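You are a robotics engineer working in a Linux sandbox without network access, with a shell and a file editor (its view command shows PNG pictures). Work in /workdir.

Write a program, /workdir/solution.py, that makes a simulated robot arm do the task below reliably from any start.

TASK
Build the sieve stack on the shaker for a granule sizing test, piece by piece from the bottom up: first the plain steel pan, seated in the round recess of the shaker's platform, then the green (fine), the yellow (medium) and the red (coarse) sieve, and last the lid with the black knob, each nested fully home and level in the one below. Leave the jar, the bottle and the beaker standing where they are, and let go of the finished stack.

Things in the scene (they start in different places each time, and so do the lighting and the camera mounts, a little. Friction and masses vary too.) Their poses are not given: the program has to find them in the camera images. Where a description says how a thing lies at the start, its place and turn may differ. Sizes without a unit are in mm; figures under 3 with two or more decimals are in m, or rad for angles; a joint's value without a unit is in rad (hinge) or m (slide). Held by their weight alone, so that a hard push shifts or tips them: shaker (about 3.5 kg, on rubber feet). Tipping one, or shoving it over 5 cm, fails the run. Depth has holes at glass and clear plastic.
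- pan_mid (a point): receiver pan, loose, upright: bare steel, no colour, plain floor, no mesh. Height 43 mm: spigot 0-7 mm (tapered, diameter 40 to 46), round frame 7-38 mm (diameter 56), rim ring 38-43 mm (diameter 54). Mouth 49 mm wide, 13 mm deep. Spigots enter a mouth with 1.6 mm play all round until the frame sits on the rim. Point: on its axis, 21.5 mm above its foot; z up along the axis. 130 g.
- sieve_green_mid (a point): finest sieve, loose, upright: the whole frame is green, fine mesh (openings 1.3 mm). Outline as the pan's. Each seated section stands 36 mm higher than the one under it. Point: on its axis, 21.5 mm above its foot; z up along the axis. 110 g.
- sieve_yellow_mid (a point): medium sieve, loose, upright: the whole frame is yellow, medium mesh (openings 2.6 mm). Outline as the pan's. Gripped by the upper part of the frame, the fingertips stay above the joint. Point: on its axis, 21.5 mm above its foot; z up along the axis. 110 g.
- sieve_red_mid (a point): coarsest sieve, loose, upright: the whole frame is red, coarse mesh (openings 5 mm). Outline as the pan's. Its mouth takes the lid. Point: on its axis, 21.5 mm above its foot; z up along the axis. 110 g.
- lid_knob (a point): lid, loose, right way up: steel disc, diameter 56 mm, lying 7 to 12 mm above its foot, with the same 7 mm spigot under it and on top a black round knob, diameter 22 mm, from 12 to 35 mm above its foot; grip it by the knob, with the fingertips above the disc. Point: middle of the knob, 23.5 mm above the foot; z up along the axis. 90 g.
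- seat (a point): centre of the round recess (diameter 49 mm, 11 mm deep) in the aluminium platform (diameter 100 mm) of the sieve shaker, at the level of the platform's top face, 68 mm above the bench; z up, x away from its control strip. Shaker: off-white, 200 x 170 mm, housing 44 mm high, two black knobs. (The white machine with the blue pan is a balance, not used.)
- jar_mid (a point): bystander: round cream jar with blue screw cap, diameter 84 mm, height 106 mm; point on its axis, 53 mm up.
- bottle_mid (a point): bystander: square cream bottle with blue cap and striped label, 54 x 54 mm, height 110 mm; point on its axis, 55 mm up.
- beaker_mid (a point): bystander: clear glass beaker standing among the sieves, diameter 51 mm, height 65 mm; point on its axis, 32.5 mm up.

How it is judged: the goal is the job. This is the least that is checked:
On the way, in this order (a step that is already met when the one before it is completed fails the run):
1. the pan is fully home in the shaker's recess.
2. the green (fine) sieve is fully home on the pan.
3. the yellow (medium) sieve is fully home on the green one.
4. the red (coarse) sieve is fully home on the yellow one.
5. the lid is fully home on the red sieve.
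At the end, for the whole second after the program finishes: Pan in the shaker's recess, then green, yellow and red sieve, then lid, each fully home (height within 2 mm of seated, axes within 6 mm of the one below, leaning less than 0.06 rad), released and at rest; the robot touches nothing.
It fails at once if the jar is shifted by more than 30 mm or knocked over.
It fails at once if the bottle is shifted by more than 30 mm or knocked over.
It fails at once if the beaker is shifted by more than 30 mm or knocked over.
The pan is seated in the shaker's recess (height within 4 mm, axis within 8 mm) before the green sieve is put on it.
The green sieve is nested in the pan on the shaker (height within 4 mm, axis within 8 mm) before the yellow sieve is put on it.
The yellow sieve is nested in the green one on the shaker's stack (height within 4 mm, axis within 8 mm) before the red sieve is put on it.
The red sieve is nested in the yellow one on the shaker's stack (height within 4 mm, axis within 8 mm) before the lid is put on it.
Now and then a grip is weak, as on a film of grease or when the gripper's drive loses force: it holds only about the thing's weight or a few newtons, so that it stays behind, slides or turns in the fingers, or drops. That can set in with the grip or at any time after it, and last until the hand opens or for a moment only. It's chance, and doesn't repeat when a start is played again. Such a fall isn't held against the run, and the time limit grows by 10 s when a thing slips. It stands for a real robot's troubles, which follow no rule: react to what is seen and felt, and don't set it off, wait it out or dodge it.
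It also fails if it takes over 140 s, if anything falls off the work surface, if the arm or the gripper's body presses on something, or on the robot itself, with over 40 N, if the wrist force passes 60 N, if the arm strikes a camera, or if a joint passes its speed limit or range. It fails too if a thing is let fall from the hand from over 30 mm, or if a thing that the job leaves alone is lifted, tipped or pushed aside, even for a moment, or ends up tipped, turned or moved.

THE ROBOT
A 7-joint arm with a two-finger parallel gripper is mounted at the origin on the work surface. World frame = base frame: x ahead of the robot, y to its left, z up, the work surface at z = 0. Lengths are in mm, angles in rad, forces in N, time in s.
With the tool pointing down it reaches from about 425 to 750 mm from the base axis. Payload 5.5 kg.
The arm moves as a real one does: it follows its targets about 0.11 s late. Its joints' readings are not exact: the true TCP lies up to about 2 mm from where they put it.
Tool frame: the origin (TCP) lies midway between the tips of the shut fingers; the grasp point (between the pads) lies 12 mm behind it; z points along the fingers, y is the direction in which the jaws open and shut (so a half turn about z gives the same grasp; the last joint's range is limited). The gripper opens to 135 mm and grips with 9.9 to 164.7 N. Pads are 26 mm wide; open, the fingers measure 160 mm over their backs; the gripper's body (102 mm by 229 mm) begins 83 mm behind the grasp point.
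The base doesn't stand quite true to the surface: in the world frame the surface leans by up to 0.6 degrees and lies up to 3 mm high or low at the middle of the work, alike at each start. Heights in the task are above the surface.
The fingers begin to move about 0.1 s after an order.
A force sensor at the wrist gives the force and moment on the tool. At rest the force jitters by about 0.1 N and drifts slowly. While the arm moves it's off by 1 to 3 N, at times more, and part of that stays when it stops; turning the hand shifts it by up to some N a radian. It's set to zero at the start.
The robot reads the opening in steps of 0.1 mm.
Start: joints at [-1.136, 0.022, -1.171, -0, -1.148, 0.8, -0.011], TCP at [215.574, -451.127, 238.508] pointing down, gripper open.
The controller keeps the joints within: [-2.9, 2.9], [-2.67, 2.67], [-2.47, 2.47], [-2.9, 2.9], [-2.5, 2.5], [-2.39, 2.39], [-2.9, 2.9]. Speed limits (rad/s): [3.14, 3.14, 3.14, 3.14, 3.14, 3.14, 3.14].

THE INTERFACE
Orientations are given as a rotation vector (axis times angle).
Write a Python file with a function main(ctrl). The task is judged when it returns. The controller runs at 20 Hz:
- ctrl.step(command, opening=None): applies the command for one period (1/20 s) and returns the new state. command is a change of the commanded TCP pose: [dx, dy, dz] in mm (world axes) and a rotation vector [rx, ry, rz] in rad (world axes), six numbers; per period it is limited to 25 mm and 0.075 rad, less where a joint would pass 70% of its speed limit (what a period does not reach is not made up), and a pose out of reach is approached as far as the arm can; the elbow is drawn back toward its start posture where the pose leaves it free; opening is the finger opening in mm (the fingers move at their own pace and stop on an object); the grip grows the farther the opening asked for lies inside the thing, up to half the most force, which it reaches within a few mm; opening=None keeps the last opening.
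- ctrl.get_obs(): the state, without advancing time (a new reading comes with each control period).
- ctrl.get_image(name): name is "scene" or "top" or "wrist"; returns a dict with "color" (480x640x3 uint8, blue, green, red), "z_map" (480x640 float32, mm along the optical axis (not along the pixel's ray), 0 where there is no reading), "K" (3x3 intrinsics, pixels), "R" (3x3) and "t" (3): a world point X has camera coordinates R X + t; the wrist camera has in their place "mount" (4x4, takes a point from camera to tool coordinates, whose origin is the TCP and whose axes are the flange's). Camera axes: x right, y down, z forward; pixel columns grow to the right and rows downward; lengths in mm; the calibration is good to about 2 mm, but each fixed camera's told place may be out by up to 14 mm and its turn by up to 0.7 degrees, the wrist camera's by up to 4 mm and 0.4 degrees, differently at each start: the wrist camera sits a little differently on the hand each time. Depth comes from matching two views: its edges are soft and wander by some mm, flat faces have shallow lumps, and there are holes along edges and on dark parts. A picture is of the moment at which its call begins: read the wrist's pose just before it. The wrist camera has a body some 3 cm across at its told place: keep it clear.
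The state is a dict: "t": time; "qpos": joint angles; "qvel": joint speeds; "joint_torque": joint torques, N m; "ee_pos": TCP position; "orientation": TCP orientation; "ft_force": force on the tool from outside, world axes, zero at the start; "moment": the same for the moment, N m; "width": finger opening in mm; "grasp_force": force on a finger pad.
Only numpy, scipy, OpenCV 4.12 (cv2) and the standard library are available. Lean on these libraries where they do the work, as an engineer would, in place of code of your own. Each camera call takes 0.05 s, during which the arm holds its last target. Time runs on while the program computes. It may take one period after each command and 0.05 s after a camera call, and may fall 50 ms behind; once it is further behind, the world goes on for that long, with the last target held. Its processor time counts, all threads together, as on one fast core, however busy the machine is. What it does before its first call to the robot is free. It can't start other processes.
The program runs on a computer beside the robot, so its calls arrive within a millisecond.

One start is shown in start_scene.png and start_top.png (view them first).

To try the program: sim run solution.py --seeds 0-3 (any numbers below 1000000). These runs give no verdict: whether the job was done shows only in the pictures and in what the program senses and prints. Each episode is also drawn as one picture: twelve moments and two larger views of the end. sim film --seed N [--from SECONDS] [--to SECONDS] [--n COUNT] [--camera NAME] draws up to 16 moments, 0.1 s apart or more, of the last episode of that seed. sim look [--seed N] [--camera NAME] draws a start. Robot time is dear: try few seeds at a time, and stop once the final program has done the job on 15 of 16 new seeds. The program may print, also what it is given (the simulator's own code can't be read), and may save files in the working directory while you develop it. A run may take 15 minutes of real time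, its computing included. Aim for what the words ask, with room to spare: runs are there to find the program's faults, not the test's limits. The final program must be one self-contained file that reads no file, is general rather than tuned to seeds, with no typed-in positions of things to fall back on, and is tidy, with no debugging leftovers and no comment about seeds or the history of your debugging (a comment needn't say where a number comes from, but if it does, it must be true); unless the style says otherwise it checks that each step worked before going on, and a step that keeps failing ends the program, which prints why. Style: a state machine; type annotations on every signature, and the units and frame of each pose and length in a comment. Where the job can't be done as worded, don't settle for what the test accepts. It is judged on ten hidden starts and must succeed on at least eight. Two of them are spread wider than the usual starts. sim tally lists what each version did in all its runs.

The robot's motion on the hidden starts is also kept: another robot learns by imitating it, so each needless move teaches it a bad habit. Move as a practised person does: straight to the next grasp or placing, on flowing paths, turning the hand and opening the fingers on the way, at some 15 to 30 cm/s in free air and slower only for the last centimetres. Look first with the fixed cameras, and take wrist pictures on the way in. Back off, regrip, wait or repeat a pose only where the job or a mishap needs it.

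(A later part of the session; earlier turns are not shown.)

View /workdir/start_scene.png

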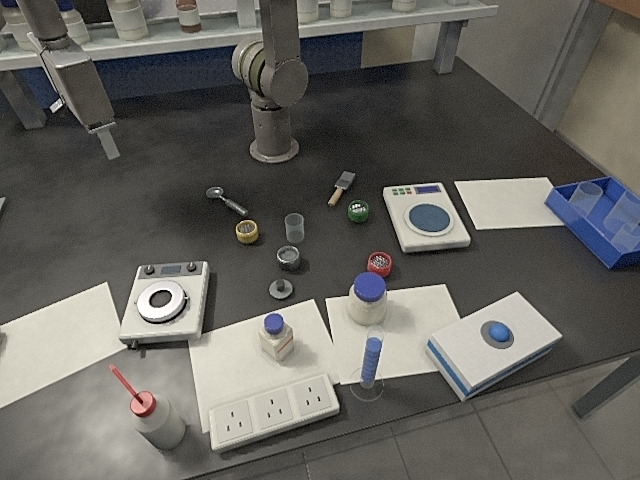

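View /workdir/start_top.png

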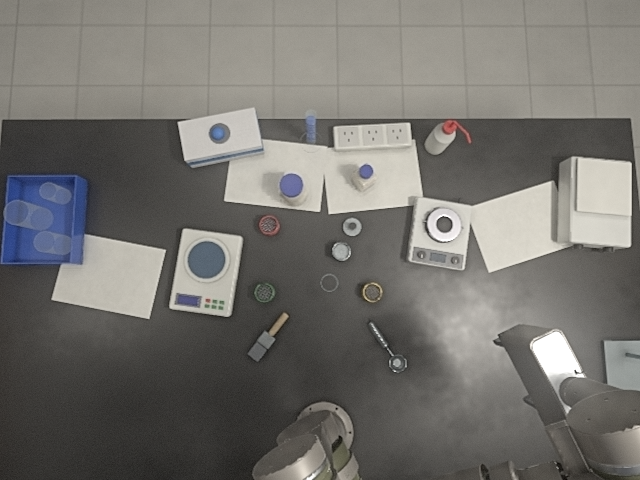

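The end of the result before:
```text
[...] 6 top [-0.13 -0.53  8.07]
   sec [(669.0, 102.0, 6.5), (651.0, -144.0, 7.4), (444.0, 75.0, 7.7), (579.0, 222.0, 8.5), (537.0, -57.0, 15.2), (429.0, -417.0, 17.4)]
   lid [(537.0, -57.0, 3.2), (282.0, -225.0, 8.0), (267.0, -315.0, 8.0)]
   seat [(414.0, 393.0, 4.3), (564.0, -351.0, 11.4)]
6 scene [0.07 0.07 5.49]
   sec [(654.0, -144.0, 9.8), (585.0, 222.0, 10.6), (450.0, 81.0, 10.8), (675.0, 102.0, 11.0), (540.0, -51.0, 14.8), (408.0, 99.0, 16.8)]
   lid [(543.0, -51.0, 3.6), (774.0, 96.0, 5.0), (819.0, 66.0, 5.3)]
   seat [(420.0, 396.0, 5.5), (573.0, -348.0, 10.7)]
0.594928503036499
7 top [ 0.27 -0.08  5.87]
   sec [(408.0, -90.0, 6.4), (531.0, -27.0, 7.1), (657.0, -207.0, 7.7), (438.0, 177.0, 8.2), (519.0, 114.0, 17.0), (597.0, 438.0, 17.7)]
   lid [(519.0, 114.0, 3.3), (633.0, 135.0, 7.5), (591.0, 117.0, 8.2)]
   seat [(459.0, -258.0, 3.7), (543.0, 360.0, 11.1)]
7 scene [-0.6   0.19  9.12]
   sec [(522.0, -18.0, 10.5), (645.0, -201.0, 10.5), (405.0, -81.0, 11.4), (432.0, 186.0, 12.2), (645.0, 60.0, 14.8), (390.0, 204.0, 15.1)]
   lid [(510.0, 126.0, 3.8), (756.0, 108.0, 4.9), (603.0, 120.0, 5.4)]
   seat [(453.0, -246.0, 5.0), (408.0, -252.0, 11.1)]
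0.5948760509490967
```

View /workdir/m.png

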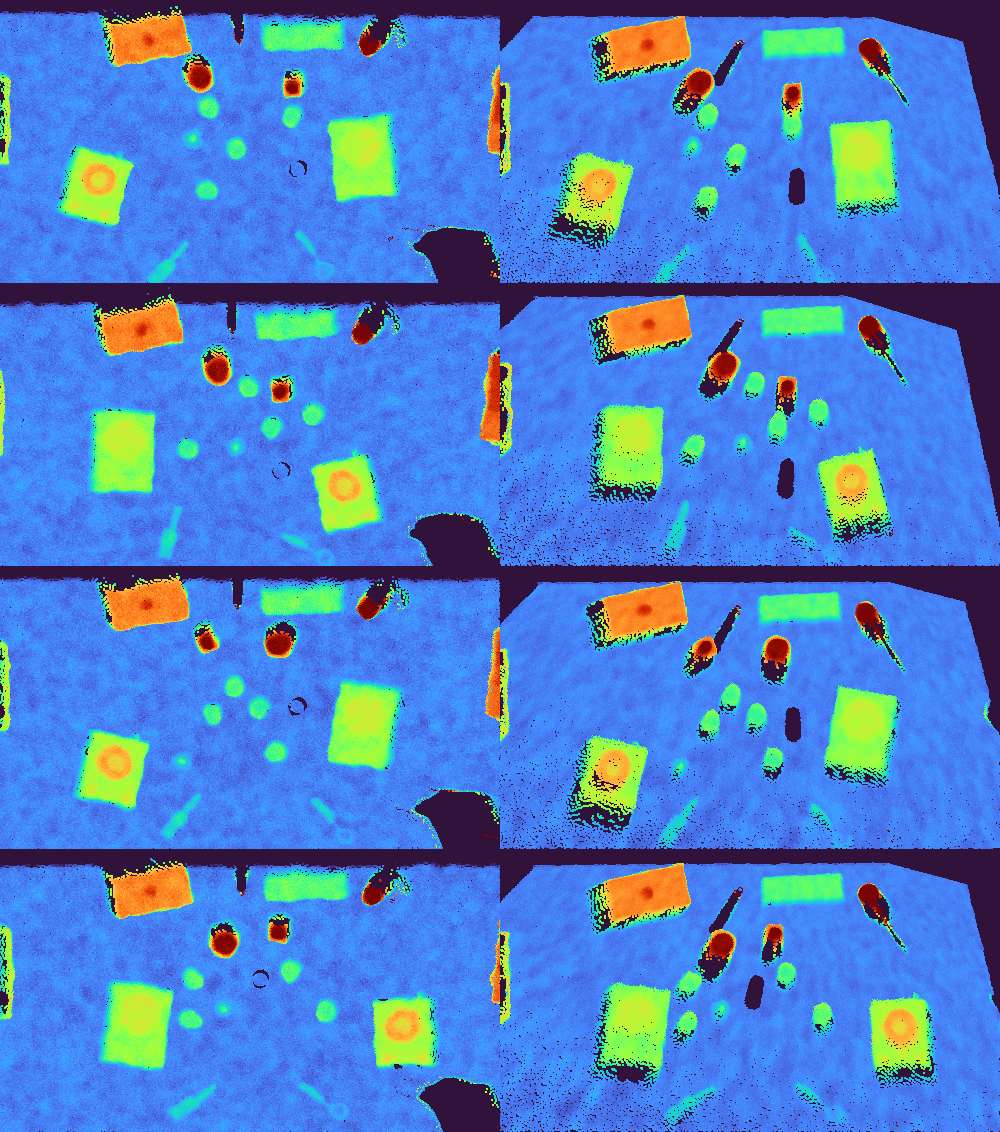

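```bash
cd /workdir; cat > ex.py <<'E'
import pickle,numpy as np,cv2
from scipy.spatial.transform import Rotation as Rot
def main(ctrl):
    o=ctrl.get_obs();cmd=np.array(o['ee_pos']);R0=Rot.from_rotvec(o['orientation']).as_matrix();yaw=np.arctan2(R0[1,0],R0[0,0])
    log=[];pics=[]
    def snap(tag):
        o=ctrl.get_obs();im=ctrl.get_image('wrist');im['obs']=o;im['tag']=tag;pics.append(im);return im
    def go(p,y,T,op=None,sn=()):
        nonlocal cmd,yaw
        p=np.array(p,float);p0=cmd.copy();y0=yaw;n=int(T*20)
        for i in range(1,n+1):
            u=i/n;s=u**3*(10-15*u+6*u*u);q=p0+(p-p0)*s;yy=y0+(y-y0)*s
            o=ctrl.step([*(q-cmd),0,0,yy-yaw],op);cmd=q;yaw=yy;log.append((cmd.copy(),yaw,o))
            if i in sn:snap('mv')
    def cloud(im):
        o=im['obs'];T=np.eye(4);T[:3,:3]=Rot.from_rotvec(o['orientation']).as_matrix();T[:3,3]=o['ee_pos'];T=T@im['mount']
        K=im['K'];z=im['z_map'][::3,::3];v,u=np.mgrid[:480:3,:640:3]
        return (np.dstack([(u-K[0,2])/K[0,0]*z,(v-K[1,2])/K[1,1]*z,z])@T[:3,:3].T+T[:3,3])[z>0]
    def cen(im,c,lo,hi,r):
        P=cloud(im);c=np.array(c,float)
        for _ in range(5):
            k=(np.hypot(*(P[:,:2]-c).T)<r)&(P[:,2]>lo)&(P[:,2]<hi);c=P[k,:2].mean(0)
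        print(c,np.percentile(P[k,2],[10,50,90]));return c
    snap('start')
    go([684,3,150],np.pi,2.5,76,(30,38));go(cmd,yaw,.4);snap('green')
    go([504,39,110],np.pi,1.5,76);go(cmd,yaw,.4);snap('lid')
    go([498,183,110],np.pi,1.2,76);go(cmd,yaw,.4);snap('yellow')
    go([603,-189,110],np.pi,2,76);go(cmd,yaw,.4);snap('red')
    go([564,-66,110],2.3,1.2,76,(14,));go(cmd,yaw,.4);c=cen(snap('pan'),[564,-66],33,55,40)
    go([*c,70],2.3,.6);go([*c,22],2.3,.8);go(cmd,yaw,.3);snap('at');go(cmd,yaw,1,50);snap('held')
    go([*c,150],2.3,1);snap('held');go([390,-285,150],2.3,1.8,None,(18,22,26));go(cmd,yaw,.4);snap('seat')
    go([390,-285,120],2.3,.6);go(cmd,yaw,.4);snap('seat')
    pickle.dump((log,pics),open('data/ex1.pkl','wb'))
E
sim run ex.py --seeds 1; python3 -c "
import pickle,numpy as np,cv2
log,pics=pickle.load(open('data/ex1.pkl','rb'))
ims=[p['color'] for p in pics];print(len(ims))
ims+= [ims[0]*0]*(18-len(ims))
cv2.imwrite('m.png',np.vstack([np.hstack(ims[i:i+3]) for i in range(0,9,3)]))
cv2.imwrite('m2.png',np.vstack([np.hstack(ims[i:i+3]) for i in range(9,18,3)]))
np.set_printoptions(precision=2,suppress=True,linewidth=200)
for c,y,o in log[::4]: print(round(o['t'],2),c,o['ee_pos']-c,o['ft_force'],round(o['width'],1),round(o['grasp_force'],1),o['qpos'])
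"
```

View /workdir/m.png

View /workdir/m2.png

```text
seed 1: ran (19.45 s)
  peaks (forces smoothed over 0.04 s; joint_speed as a share of its limit): {'wrist_N': 9.14, 'joint_speed': 0.5}
  printed:
    [568.01246215 -86.34708839] [34.08567243 35.39359334 44.99841353]
seed 1 drawn, picture: /workdir/pics/film_9_1.png
1 run
17
0.1 [ 215.49 -450.76  237.95] [-0.04 -0.03  0.01] [ 0.18 -0.02  0.09] 135.2 0.0 [-1.14  0.02 -1.17  0.   -1.15  0.8  -0.01]
0.3 [ 219.47 -446.91  237.21] [-3.5  -3.64  0.75] [-0.65 -0.09  0.21] 113.3 0.0 [-1.14  0.02 -1.17  0.   -1.15  0.8  -0.01]
0.5 [ 235.94 -430.96  234.12] [ -9.94 -10.16   2.12] [-0.59  0.13  0.66] 78.6 0.0 [-1.11  0.01 -1.19  0.   -1.15  0.79 -0.01]
0.7 [ 269.03 -398.91  227.9 ] [-17.72 -17.82   3.84] [-0.17 -0.45 -1.04] 76.0 0.0 [-1.04 -0.02 -1.22  0.   -1.16  0.77 -0.  ]
0.9 [ 318.47 -351.03  218.62] [-25.44 -25.56   5.44] [0.21 0.76 0.22] 76.0 0.0 [-0.92 -0.04 -1.26  0.   -1.18  0.75  0.02]
1.1 [ 380.64 -290.81  206.95] [-31.91 -30.8    6.9 ] [ 0.26  0.79 -1.04] 76.0 0.0 [-0.76 -0.05 -1.29  0.   -1.18  0.73  0.05]
1.3 [ 449.73 -223.9   193.98] [-38.49 -31.59   7.94] [0.57 2.81 1.03] 76.0 0.0 [-0.57 -0.03 -1.29  0.   -1.16  0.72  0.08]
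1.5 [ 518.82 -156.98  181.01] [-35.   -33.27   6.98] [ 2.87  3.24 -0.38] 76.0 0.0 [-0.39  0.06 -1.24  0.   -1.12  0.72  0.09]
1.75 [580.99 -96.77 169.34] [-30.18 -27.58   6.29] [ 0.73  4.01 -0.4 ] 76.0 0.0 [-0.23  0.18 -1.14  0.   -1.05  0.76  0.09]
1.95 [630.43 -48.89 160.06] [-24.28 -22.8    5.61] [ 4.24  6.5  -0.64] 76.0 0.0 [-0.13  0.31 -1.03  0.   -0.99  0.81  0.06]
2.2 [663.52 -16.83 153.84] [-15.48 -13.48   3.88] [ 2.98  6.16 -0.75] 76.0 0.0 [-0.06  0.42 -0.92  0.   -0.93  0.87  0.03]
2.4 [679.99  -0.88 150.75] [-7.91 -6.51  2.51] [3.25 6.5  0.56] 76.0 0.0 [-0.02  0.49 -0.85  0.   -0.89  0.91  0.01]
2.6 [683.96   2.96 150.01] [-1.72 -1.27  1.17] [ 2.64  6.87 -0.26] 76.0 0.0 [-0.01  0.53 -0.81  0.   -0.87  0.93 -0.  ]
2.8 [684.   3. 150.] [-0.13 -0.43  0.67] [ 2.21  6.46 -0.13] 76.0 0.0 [-0.    0.54 -0.8   0.   -0.87  0.94 -0.  ]
3.0 [684.   3. 150.] [ 0.07 -0.42  0.59] [ 1.86  6.43 -0.03] 76.0 0.0 [-0.    0.54 -0.8   0.   -0.86  0.94 -0.  ]
3.25 [682.46   3.31 149.66] [ 1.68 -0.73  0.93] [ 2.32  6.51 -0.17] 76.0 0.0 [-0.    0.54 -0.8   0.   -0.86  0.94 -0.  ]
3.45 [668.39   6.12 146.53] [ 9.1  -2.04  0.95] [3.23 6.4  0.43] 76.0 0.0 [-0.    0.52 -0.83  0.   -0.87  0.93 -0.  ]
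3.65 [636.91  12.42 139.54] [17.55 -3.62  3.1 ] [ 3.04  6.16 -0.75] 76.0 0.0 [ 0.    0.45 -0.92  0.   -0.91  0.87  0.  ]
3.85 [594.  21. 130.] [22.48 -4.51  4.58] [ 3.24  6.56 -0.54] 76.0 0.0 [ 0.02  0.34 -1.06  0.   -0.96  0.78  0.01]
4.05 [551.09  29.58 120.46] [21.35 -4.22  4.71] [2.35 7.06 0.08] 76.0 0.0 [ 0.03  0.21 -1.21  0.   -1.02  0.7   0.03]
4.25 [519.61  35.88 113.47] [14.71 -2.91  3.5 ] [ 1.64  5.75 -0.39] 76.0 0.0 [ 0.05  0.11 -1.34  0.   -1.06  0.63  0.05]
4.45 [505.54  38.69 110.34] [ 5.93 -1.19  1.65] [1.58 6.04 0.01] 76.0 0.0 [ 0.06  0.05 -1.41  0.   -1.09  0.6   0.06]
4.65 [504.  39. 110.] [ 0.73 -0.28  0.6 ] [2.22 5.9  0.3 ] 76.0 0.0 [ 0.07  0.03 -1.43  0.   -1.1   0.59  0.06]
4.85 [504.  39. 110.] [ 0.3  -0.29  0.57] [2.55 6.37 0.21] 76.0 0.0 [ 0.07  0.03 -1.43  0.   -1.1   0.58  0.06]
5.1 [504.   39.1 110. ] [ 0.16 -0.4   0.57] [ 2.36  6.43 -0.03] 76.0 0.0 [ 0.07  0.03 -1.43  0.   -1.1   0.58  0.07]
5.3 [503.61  48.29 110.  ] [ 0.29 -6.64  0.56] [2.29 5.15 0.31] 76.0 0.0 [ 0.07  0.03 -1.43  0.   -1.1   0.58  0.07]
5.5 [502.35  78.63 110.  ] [ -0.49 -17.08   0.56] [2.47 4.78 0.05] 76.0 0.0 [ 0.11  0.03 -1.43  0.   -1.1   0.58  0.11]
5.7 [500.53 122.2  110.  ] [ -1.62 -22.41   0.22] [ 1.7   5.48 -0.58] 76.0 0.0 [ 0.19  0.03 -1.43  0.   -1.1   0.58  0.19]
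5.9 [498.91 161.08 110.  ] [ -0.18 -18.1    0.4 ] [ 1.58  7.41 -0.22] 76.0 0.0 [ 0.27  0.06 -1.4   0.   -1.09  0.59  0.27]
6.1 [498.1  180.69 110.  ] [-0.58 -7.79  0.58] [ 2.04  7.59 -0.02] 76.0 0.0 [ 0.32  0.08 -1.38  0.   -1.07  0.6   0.32]
6.3 [498. 183. 110.] [-0.22 -0.7   0.52] [ 2.08  6.71 -0.29] 76.0 0.0 [ 0.34  0.09 -1.37  0.   -1.07  0.61  0.34]
6.5 [498. 183. 110.] [ 0.01 -0.37  0.48] [ 2.02  6.29 -0.05] 76.0 0.0 [ 0.34  0.09 -1.37  0.   -1.07  0.61  0.34]
6.75 [498.02 182.94 110.  ] [ 0.09 -0.29  0.51] [ 2.15  6.51 -0.03] 76.0 0.0 [ 0.34  0.09 -1.37  0.   -1.07  0.61  0.34]
6.95 [499.69 177.03 110.  ] [-1.54  5.51  0.52] [1.5  7.66 0.05] 76.0 0.0 [ 0.34  0.09 -1.37  0.   -1.07  0.61  0.34]
7.15 [506.29 153.64 110.  ] [-3.35 15.24  0.52] [1.91 8.28 0.15] 76.0 0.0 [ 0.31  0.09 -1.37  0.   -1.07  0.61  0.31]
7.35 [518.76 109.46 110.  ] [-5.37 24.35  0.52] [1.25 6.42 0.24] 76.0 0.0 [ 0.24  0.09 -1.37  0.   -1.07  0.61  0.24]
7.55 [535.95  48.53 110.  ] [-9.25 31.57  0.54] [1.55 5.87 0.03] 76.0 0.0 [ 0.14  0.1  -1.36  0.   -1.06  0.62  0.14]
7.75 [555.41 -20.41 110.  ] [-9.99 34.76  0.73] [1.87 5.   1.25] 76.0 0.0 [ 0.02  0.14 -1.32  0.   -1.05  0.63  0.02]
7.95 [574.1  -86.62 110.  ] [-9.27 32.46  0.82] [3.69 6.08 1.  ] 76.0 0.0 [-0.11  0.2  -1.26  0.   -1.02  0.66 -0.11]
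8.15 [ 589.18 -140.04  110.  ] [-7.31 25.19  0.84] [3.03 4.89 0.27] 76.0 0.0 [-0.2   0.27 -1.19  0.   -0.99  0.7  -0.2 ]
8.35 [ 598.75 -173.93  110.  ] [-4.59 14.98  0.78] [1.73 5.37 0.  ] 76.0 0.0 [-0.27  0.33 -1.12  0.   -0.96  0.73 -0.27]
8.55 [ 602.61 -187.6   110.  ] [-1.6   5.    0.64] [2.38 5.83 0.2 ] 76.0 0.0 [-0.3   0.37 -1.07  0.   -0.94  0.75 -0.3 ]
8.75 [ 603. -189.  110.] [-0.09  0.19  0.55] [2.52 6.11 0.04] 76.0 0.0 [-0.31  0.38 -1.06  0.   -0.94  0.76 -0.31]
8.95 [ 603. -189.  110.] [ 0.13 -0.04  0.59] [2.27 6.42 0.09] 76.0 0.0 [-0.31  0.38 -1.06  0.   -0.94  0.76 -0.31]
9.2 [ 602.97 -188.92  110.  ] [ 0.23 -0.15  0.6 ] [2.26 6.42 0.04] 76.0 0.0 [-0.31  0.38 -1.06  0.   -0.94  0.76 -0.31]
9.4 [ 600.48 -181.06  110.  ] [ 2.73 -7.98  0.6 ] [ 1.76  5.33 -0.15] 76.0 0.0 [-0.31  0.38 -1.06  0.   -0.94  0.76 -0.29]
9.6 [ 592.27 -155.15  110.  ] [  4.48 -18.9   -0.5 ] [2.52 5.17 0.37] 76.0 0.0 [-0.29  0.36 -1.09  0.   -0.95  0.75 -0.15]
9.8 [ 580.47 -117.94  110.  ] [  6.33 -23.29  -0.3 ] [2.59 3.09 1.74] 76.0 0.0 [-0.25  0.31 -1.15  0.   -0.97  0.72  0.12]
10.05 [569.94 -84.72 110.  ] [  5.42 -18.83  -0.06] [3.71 2.72 0.91] 76.0 0.0 [-0.19  0.25 -1.2   0.   -1.    0.69  0.43]
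10.25 [564.63 -67.97 110.  ] [  2.86 -10.68   0.12] [1.48 2.51 0.49] 76.0 0.0 [-0.15  0.22 -1.24  0.   -1.01  0.67  0.64]
10.45 [564. -66. 110.] [ 0.98 -4.01  0.11] [1.55 1.83 0.69] 76.0 0.0 [-0.13  0.21 -1.25  0.   -1.02  0.67  0.71]
10.65 [564. -66. 110.] [ 0.36 -1.74  0.34] [1.55 1.58 0.02] 76.0 0.0 [-0.13  0.2  -1.26  0.   -1.02  0.66  0.71]
10.9 [564.02 -66.1  109.8 ] [ 0.14 -0.42  0.77] [1.84 1.49 0.26] 76.0 0.0 [-0.13  0.2  -1.26  0.   -1.02  0.66  0.71]
11.1 [565.39 -73.05  96.14] [-1.43  6.41 11.  ] [1.44 2.43 0.63] 76.0 0.0 [-0.13  0.2  -1.26  0.   -1.02  0.65  0.71]
11.3 [567.6  -84.24  74.14] [-0.7   6.82 13.4 ] [ 1.35  1.76 -0.23] 76.0 0.0 [-0.15  0.21 -1.29  0.   -1.01  0.62  0.69]
11.5 [568.01 -86.35  69.89] [-0.34  0.73  2.05] [ 1.5   0.88 -0.6 ] 76.0 0.0 [-0.16  0.23 -1.31  0.   -1.    0.61  0.68]
11.7 [568.01 -86.35  61.36] [ 0.24 -0.2   6.73] [1.06 1.18 0.28] 76.0 0.0 [-0.16  0.23 -1.31  0.   -1.    0.6   0.68]
11.9 [568.01 -86.35  40.43] [ 0.22 -0.28 11.3 ] [1.26 1.77 1.1 ] 76.0 0.0 [-0.16  0.24 -1.33  0.   -0.99  0.58  0.68]
12.1 [568.01 -86.35  24.34] [-0.09 -0.26  6.73] [ 1.98  1.81 -1.29] 76.0 0.0 [-0.16  0.25 -1.36  0.   -0.97  0.55  0.68]
12.3 [568.01 -86.35  22.  ] [-0.05 -0.27  0.74] [1.3  1.67 0.2 ] 76.0 0.0 [-0.16  0.26 -1.37  0.   -0.97  0.54  0.68]
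12.5 [568.01 -86.35  22.  ] [ 0.19 -0.32  0.57] [1.26 1.5  0.35] 76.0 0.0 [-0.16  0.26 -1.37  0.   -0.97  0.54  0.68]
12.75 [568.01 -86.35  22.  ] [ 0.25 -0.32  0.58] [1.03 1.36 0.45] 71.7 0.0 [-0.16  0.26 -1.37  0.   -0.97  0.54  0.68]
12.95 [568.01 -86.35  22.  ] [ 0.3  -0.32  0.59] [1.12 1.67 1.2 ] 54.8 82.3 [-0.16  0.26 -1.37  0.   -0.97  0.54  0.68]
13.15 [568.01 -86.35  22.  ] [ 0.31 -0.33  0.59] [1.15 1.49 0.9 ] 54.8 82.3 [-0.16  0.26 -1.37  0.   -0.97  0.54  0.68]
13.35 [568.01 -86.35  22.  ] [ 0.3  -0.33  0.59] [1.36 1.72 1.  ] 54.8 82.3 [-0.16  0.26 -1.37  0.   -0.97  0.54  0.68]
13.55 [568.01 -86.35  22.  ] [ 0.3  -0.33  0.58] [1.33 1.56 0.84] 54.8 82.3 [-0.16  0.26 -1.37  0.   -0.97  0.54  0.68]
13.8 [568.01 -86.35  25.41] [ 0.38 -0.34 -2.86] [-0.74  2.    9.43] 54.8 82.4 [-0.16  0.26 -1.37  0.   -0.97  0.54  0.68]
14.0 [568.01 -86.35  52.1 ] [ -0.09  -0.26 -23.86] [ 1.54  1.09 -3.72] 54.8 82.3 [-0.16  0.26 -1.36  0.   -0.97  0.55  0.68]
14.2 [568.01 -86.35  97.92] [  0.28  -0.33 -27.04] [2.01 1.38 0.09] 54.8 82.3 [-0.16  0.24 -1.3   0.   -1.    0.61  0.68]
14.4 [568.01 -86.35 136.75] [  1.2   -0.48 -20.19] [1.28 1.75 0.47] 54.8 82.3 [-0.16  0.22 -1.23  0.   -1.02  0.68  0.68]
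14.6 [568.01 -86.35 149.85] [ 0.76 -0.41 -5.74] [ 1.8   1.92 -0.31] 54.8 82.3 [-0.16  0.22 -1.17  0.   -1.03  0.72  0.68]
14.85 [567.11 -87.36 150.  ] [ 0.96  0.7  -0.39] [ 1.47  2.54 -1.07] 54.8 82.3 [-0.16  0.21 -1.17  0.   -1.03  0.73  0.68]
15.05 [558.45 -97.02 150.  ] [6.67 5.42 3.78] [ 2.33  2.19 -0.24] 54.8 82.3 [-0.17  0.2  -1.17  0.   -1.03  0.73  0.67]
15.25 [ 537.66 -120.22  150.  ] [10.75 12.3   2.27] [ 2.04  2.18 -1.77] 54.8 82.3 [-0.2   0.17 -1.2   0.   -1.05  0.72  0.64]
15.45 [ 506.31 -155.2   150.  ] [15.58 17.46  1.37] [ 1.16  1.54 -0.99] 54.8 82.3 [-0.27  0.12 -1.26  0.   -1.08  0.69  0.57]
15.7 [ 469.75 -196.    150.  ] [11.46 13.51  1.52] [ 0.7   1.68 -1.56] 54.8 82.3 [-0.37  0.05 -1.33  0.   -1.11  0.66  0.47]
15.95 [ 434.98 -234.81  150.  ] [10.38 12.27  1.4 ] [ 1.47  1.7  -0.76] 54.8 82.3 [-0.47  0.   -1.37  0.   -1.13  0.64  0.37]
16.2 [ 408.43 -264.44  150.  ] [7.33 8.65 1.28] [ 0.46  2.03 -0.87] 54.8 82.3 [-0.56 -0.03 -1.4   0.   -1.14  0.63  0.28]
16.4 [ 393.83 -280.72  150.  ] [5.9  6.37 0.85] [ 0.71  0.97 -1.05] 54.8 82.3 [-0.61 -0.04 -1.41  0.   -1.15  0.63  0.23]
16.6 [ 390.04 -284.96  150.  ] [1.14 0.93 0.64] [ 0.87  1.18 -1.11] 54.8 82.3 [-0.64 -0.04 -1.41  0.   -1.15  0.62  0.2 ]
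16.8 [ 390. -285.  150.] [ 0.09 -0.19  0.55] [ 1.03  1.47 -0.9 ] 54.8 82.3 [-0.64 -0.04 -1.41  0.   -1.15  0.62  0.2 ]
17.0 [ 390. -285.  150.] [ 0.04 -0.16  0.51] [ 1.07  1.58 -0.73] 54.8 82.3 [-0.64 -0.04 -1.41  0.   -1.15  0.62  0.2 ]
17.25 [ 390.   -285.    146.89] [-0.35  0.13  3.12] [ 1.42  1.26 -0.52] 54.8 82.3 [-0.64 -0.04 -1.41  0.   -1.15  0.62  0.2 ]
17.45 [ 390.  -285.   130.4] [-1.57  1.05  9.19] [ 1.03  1.93 -0.37] 54.8 82.3 [-0.64 -0.04 -1.43  0.   -1.15  0.61  0.2 ]
17.65 [ 390.   -285.    120.15] [-0.21  0.03  4.9 ] [ 0.99  1.1  -2.03] 54.8 82.3 [-0.64 -0.04 -1.46  0.   -1.14  0.58  0.2 ]
17.85 [ 390. -285.  120.] [ 0.29 -0.34  1.98] [ 1.54  1.97 -0.93] 54.8 82.3 [-0.64 -0.04 -1.47  0.   -1.13  0.58  0.2 ]
18.05 [ 390. -285.  120.] [ 0.58 -0.56  2.01] [ 1.26  1.91 -0.87] 54.8 82.3 [-0.64 -0.04 -1.47  0.   -1.13  0.58  0.2 ]
```

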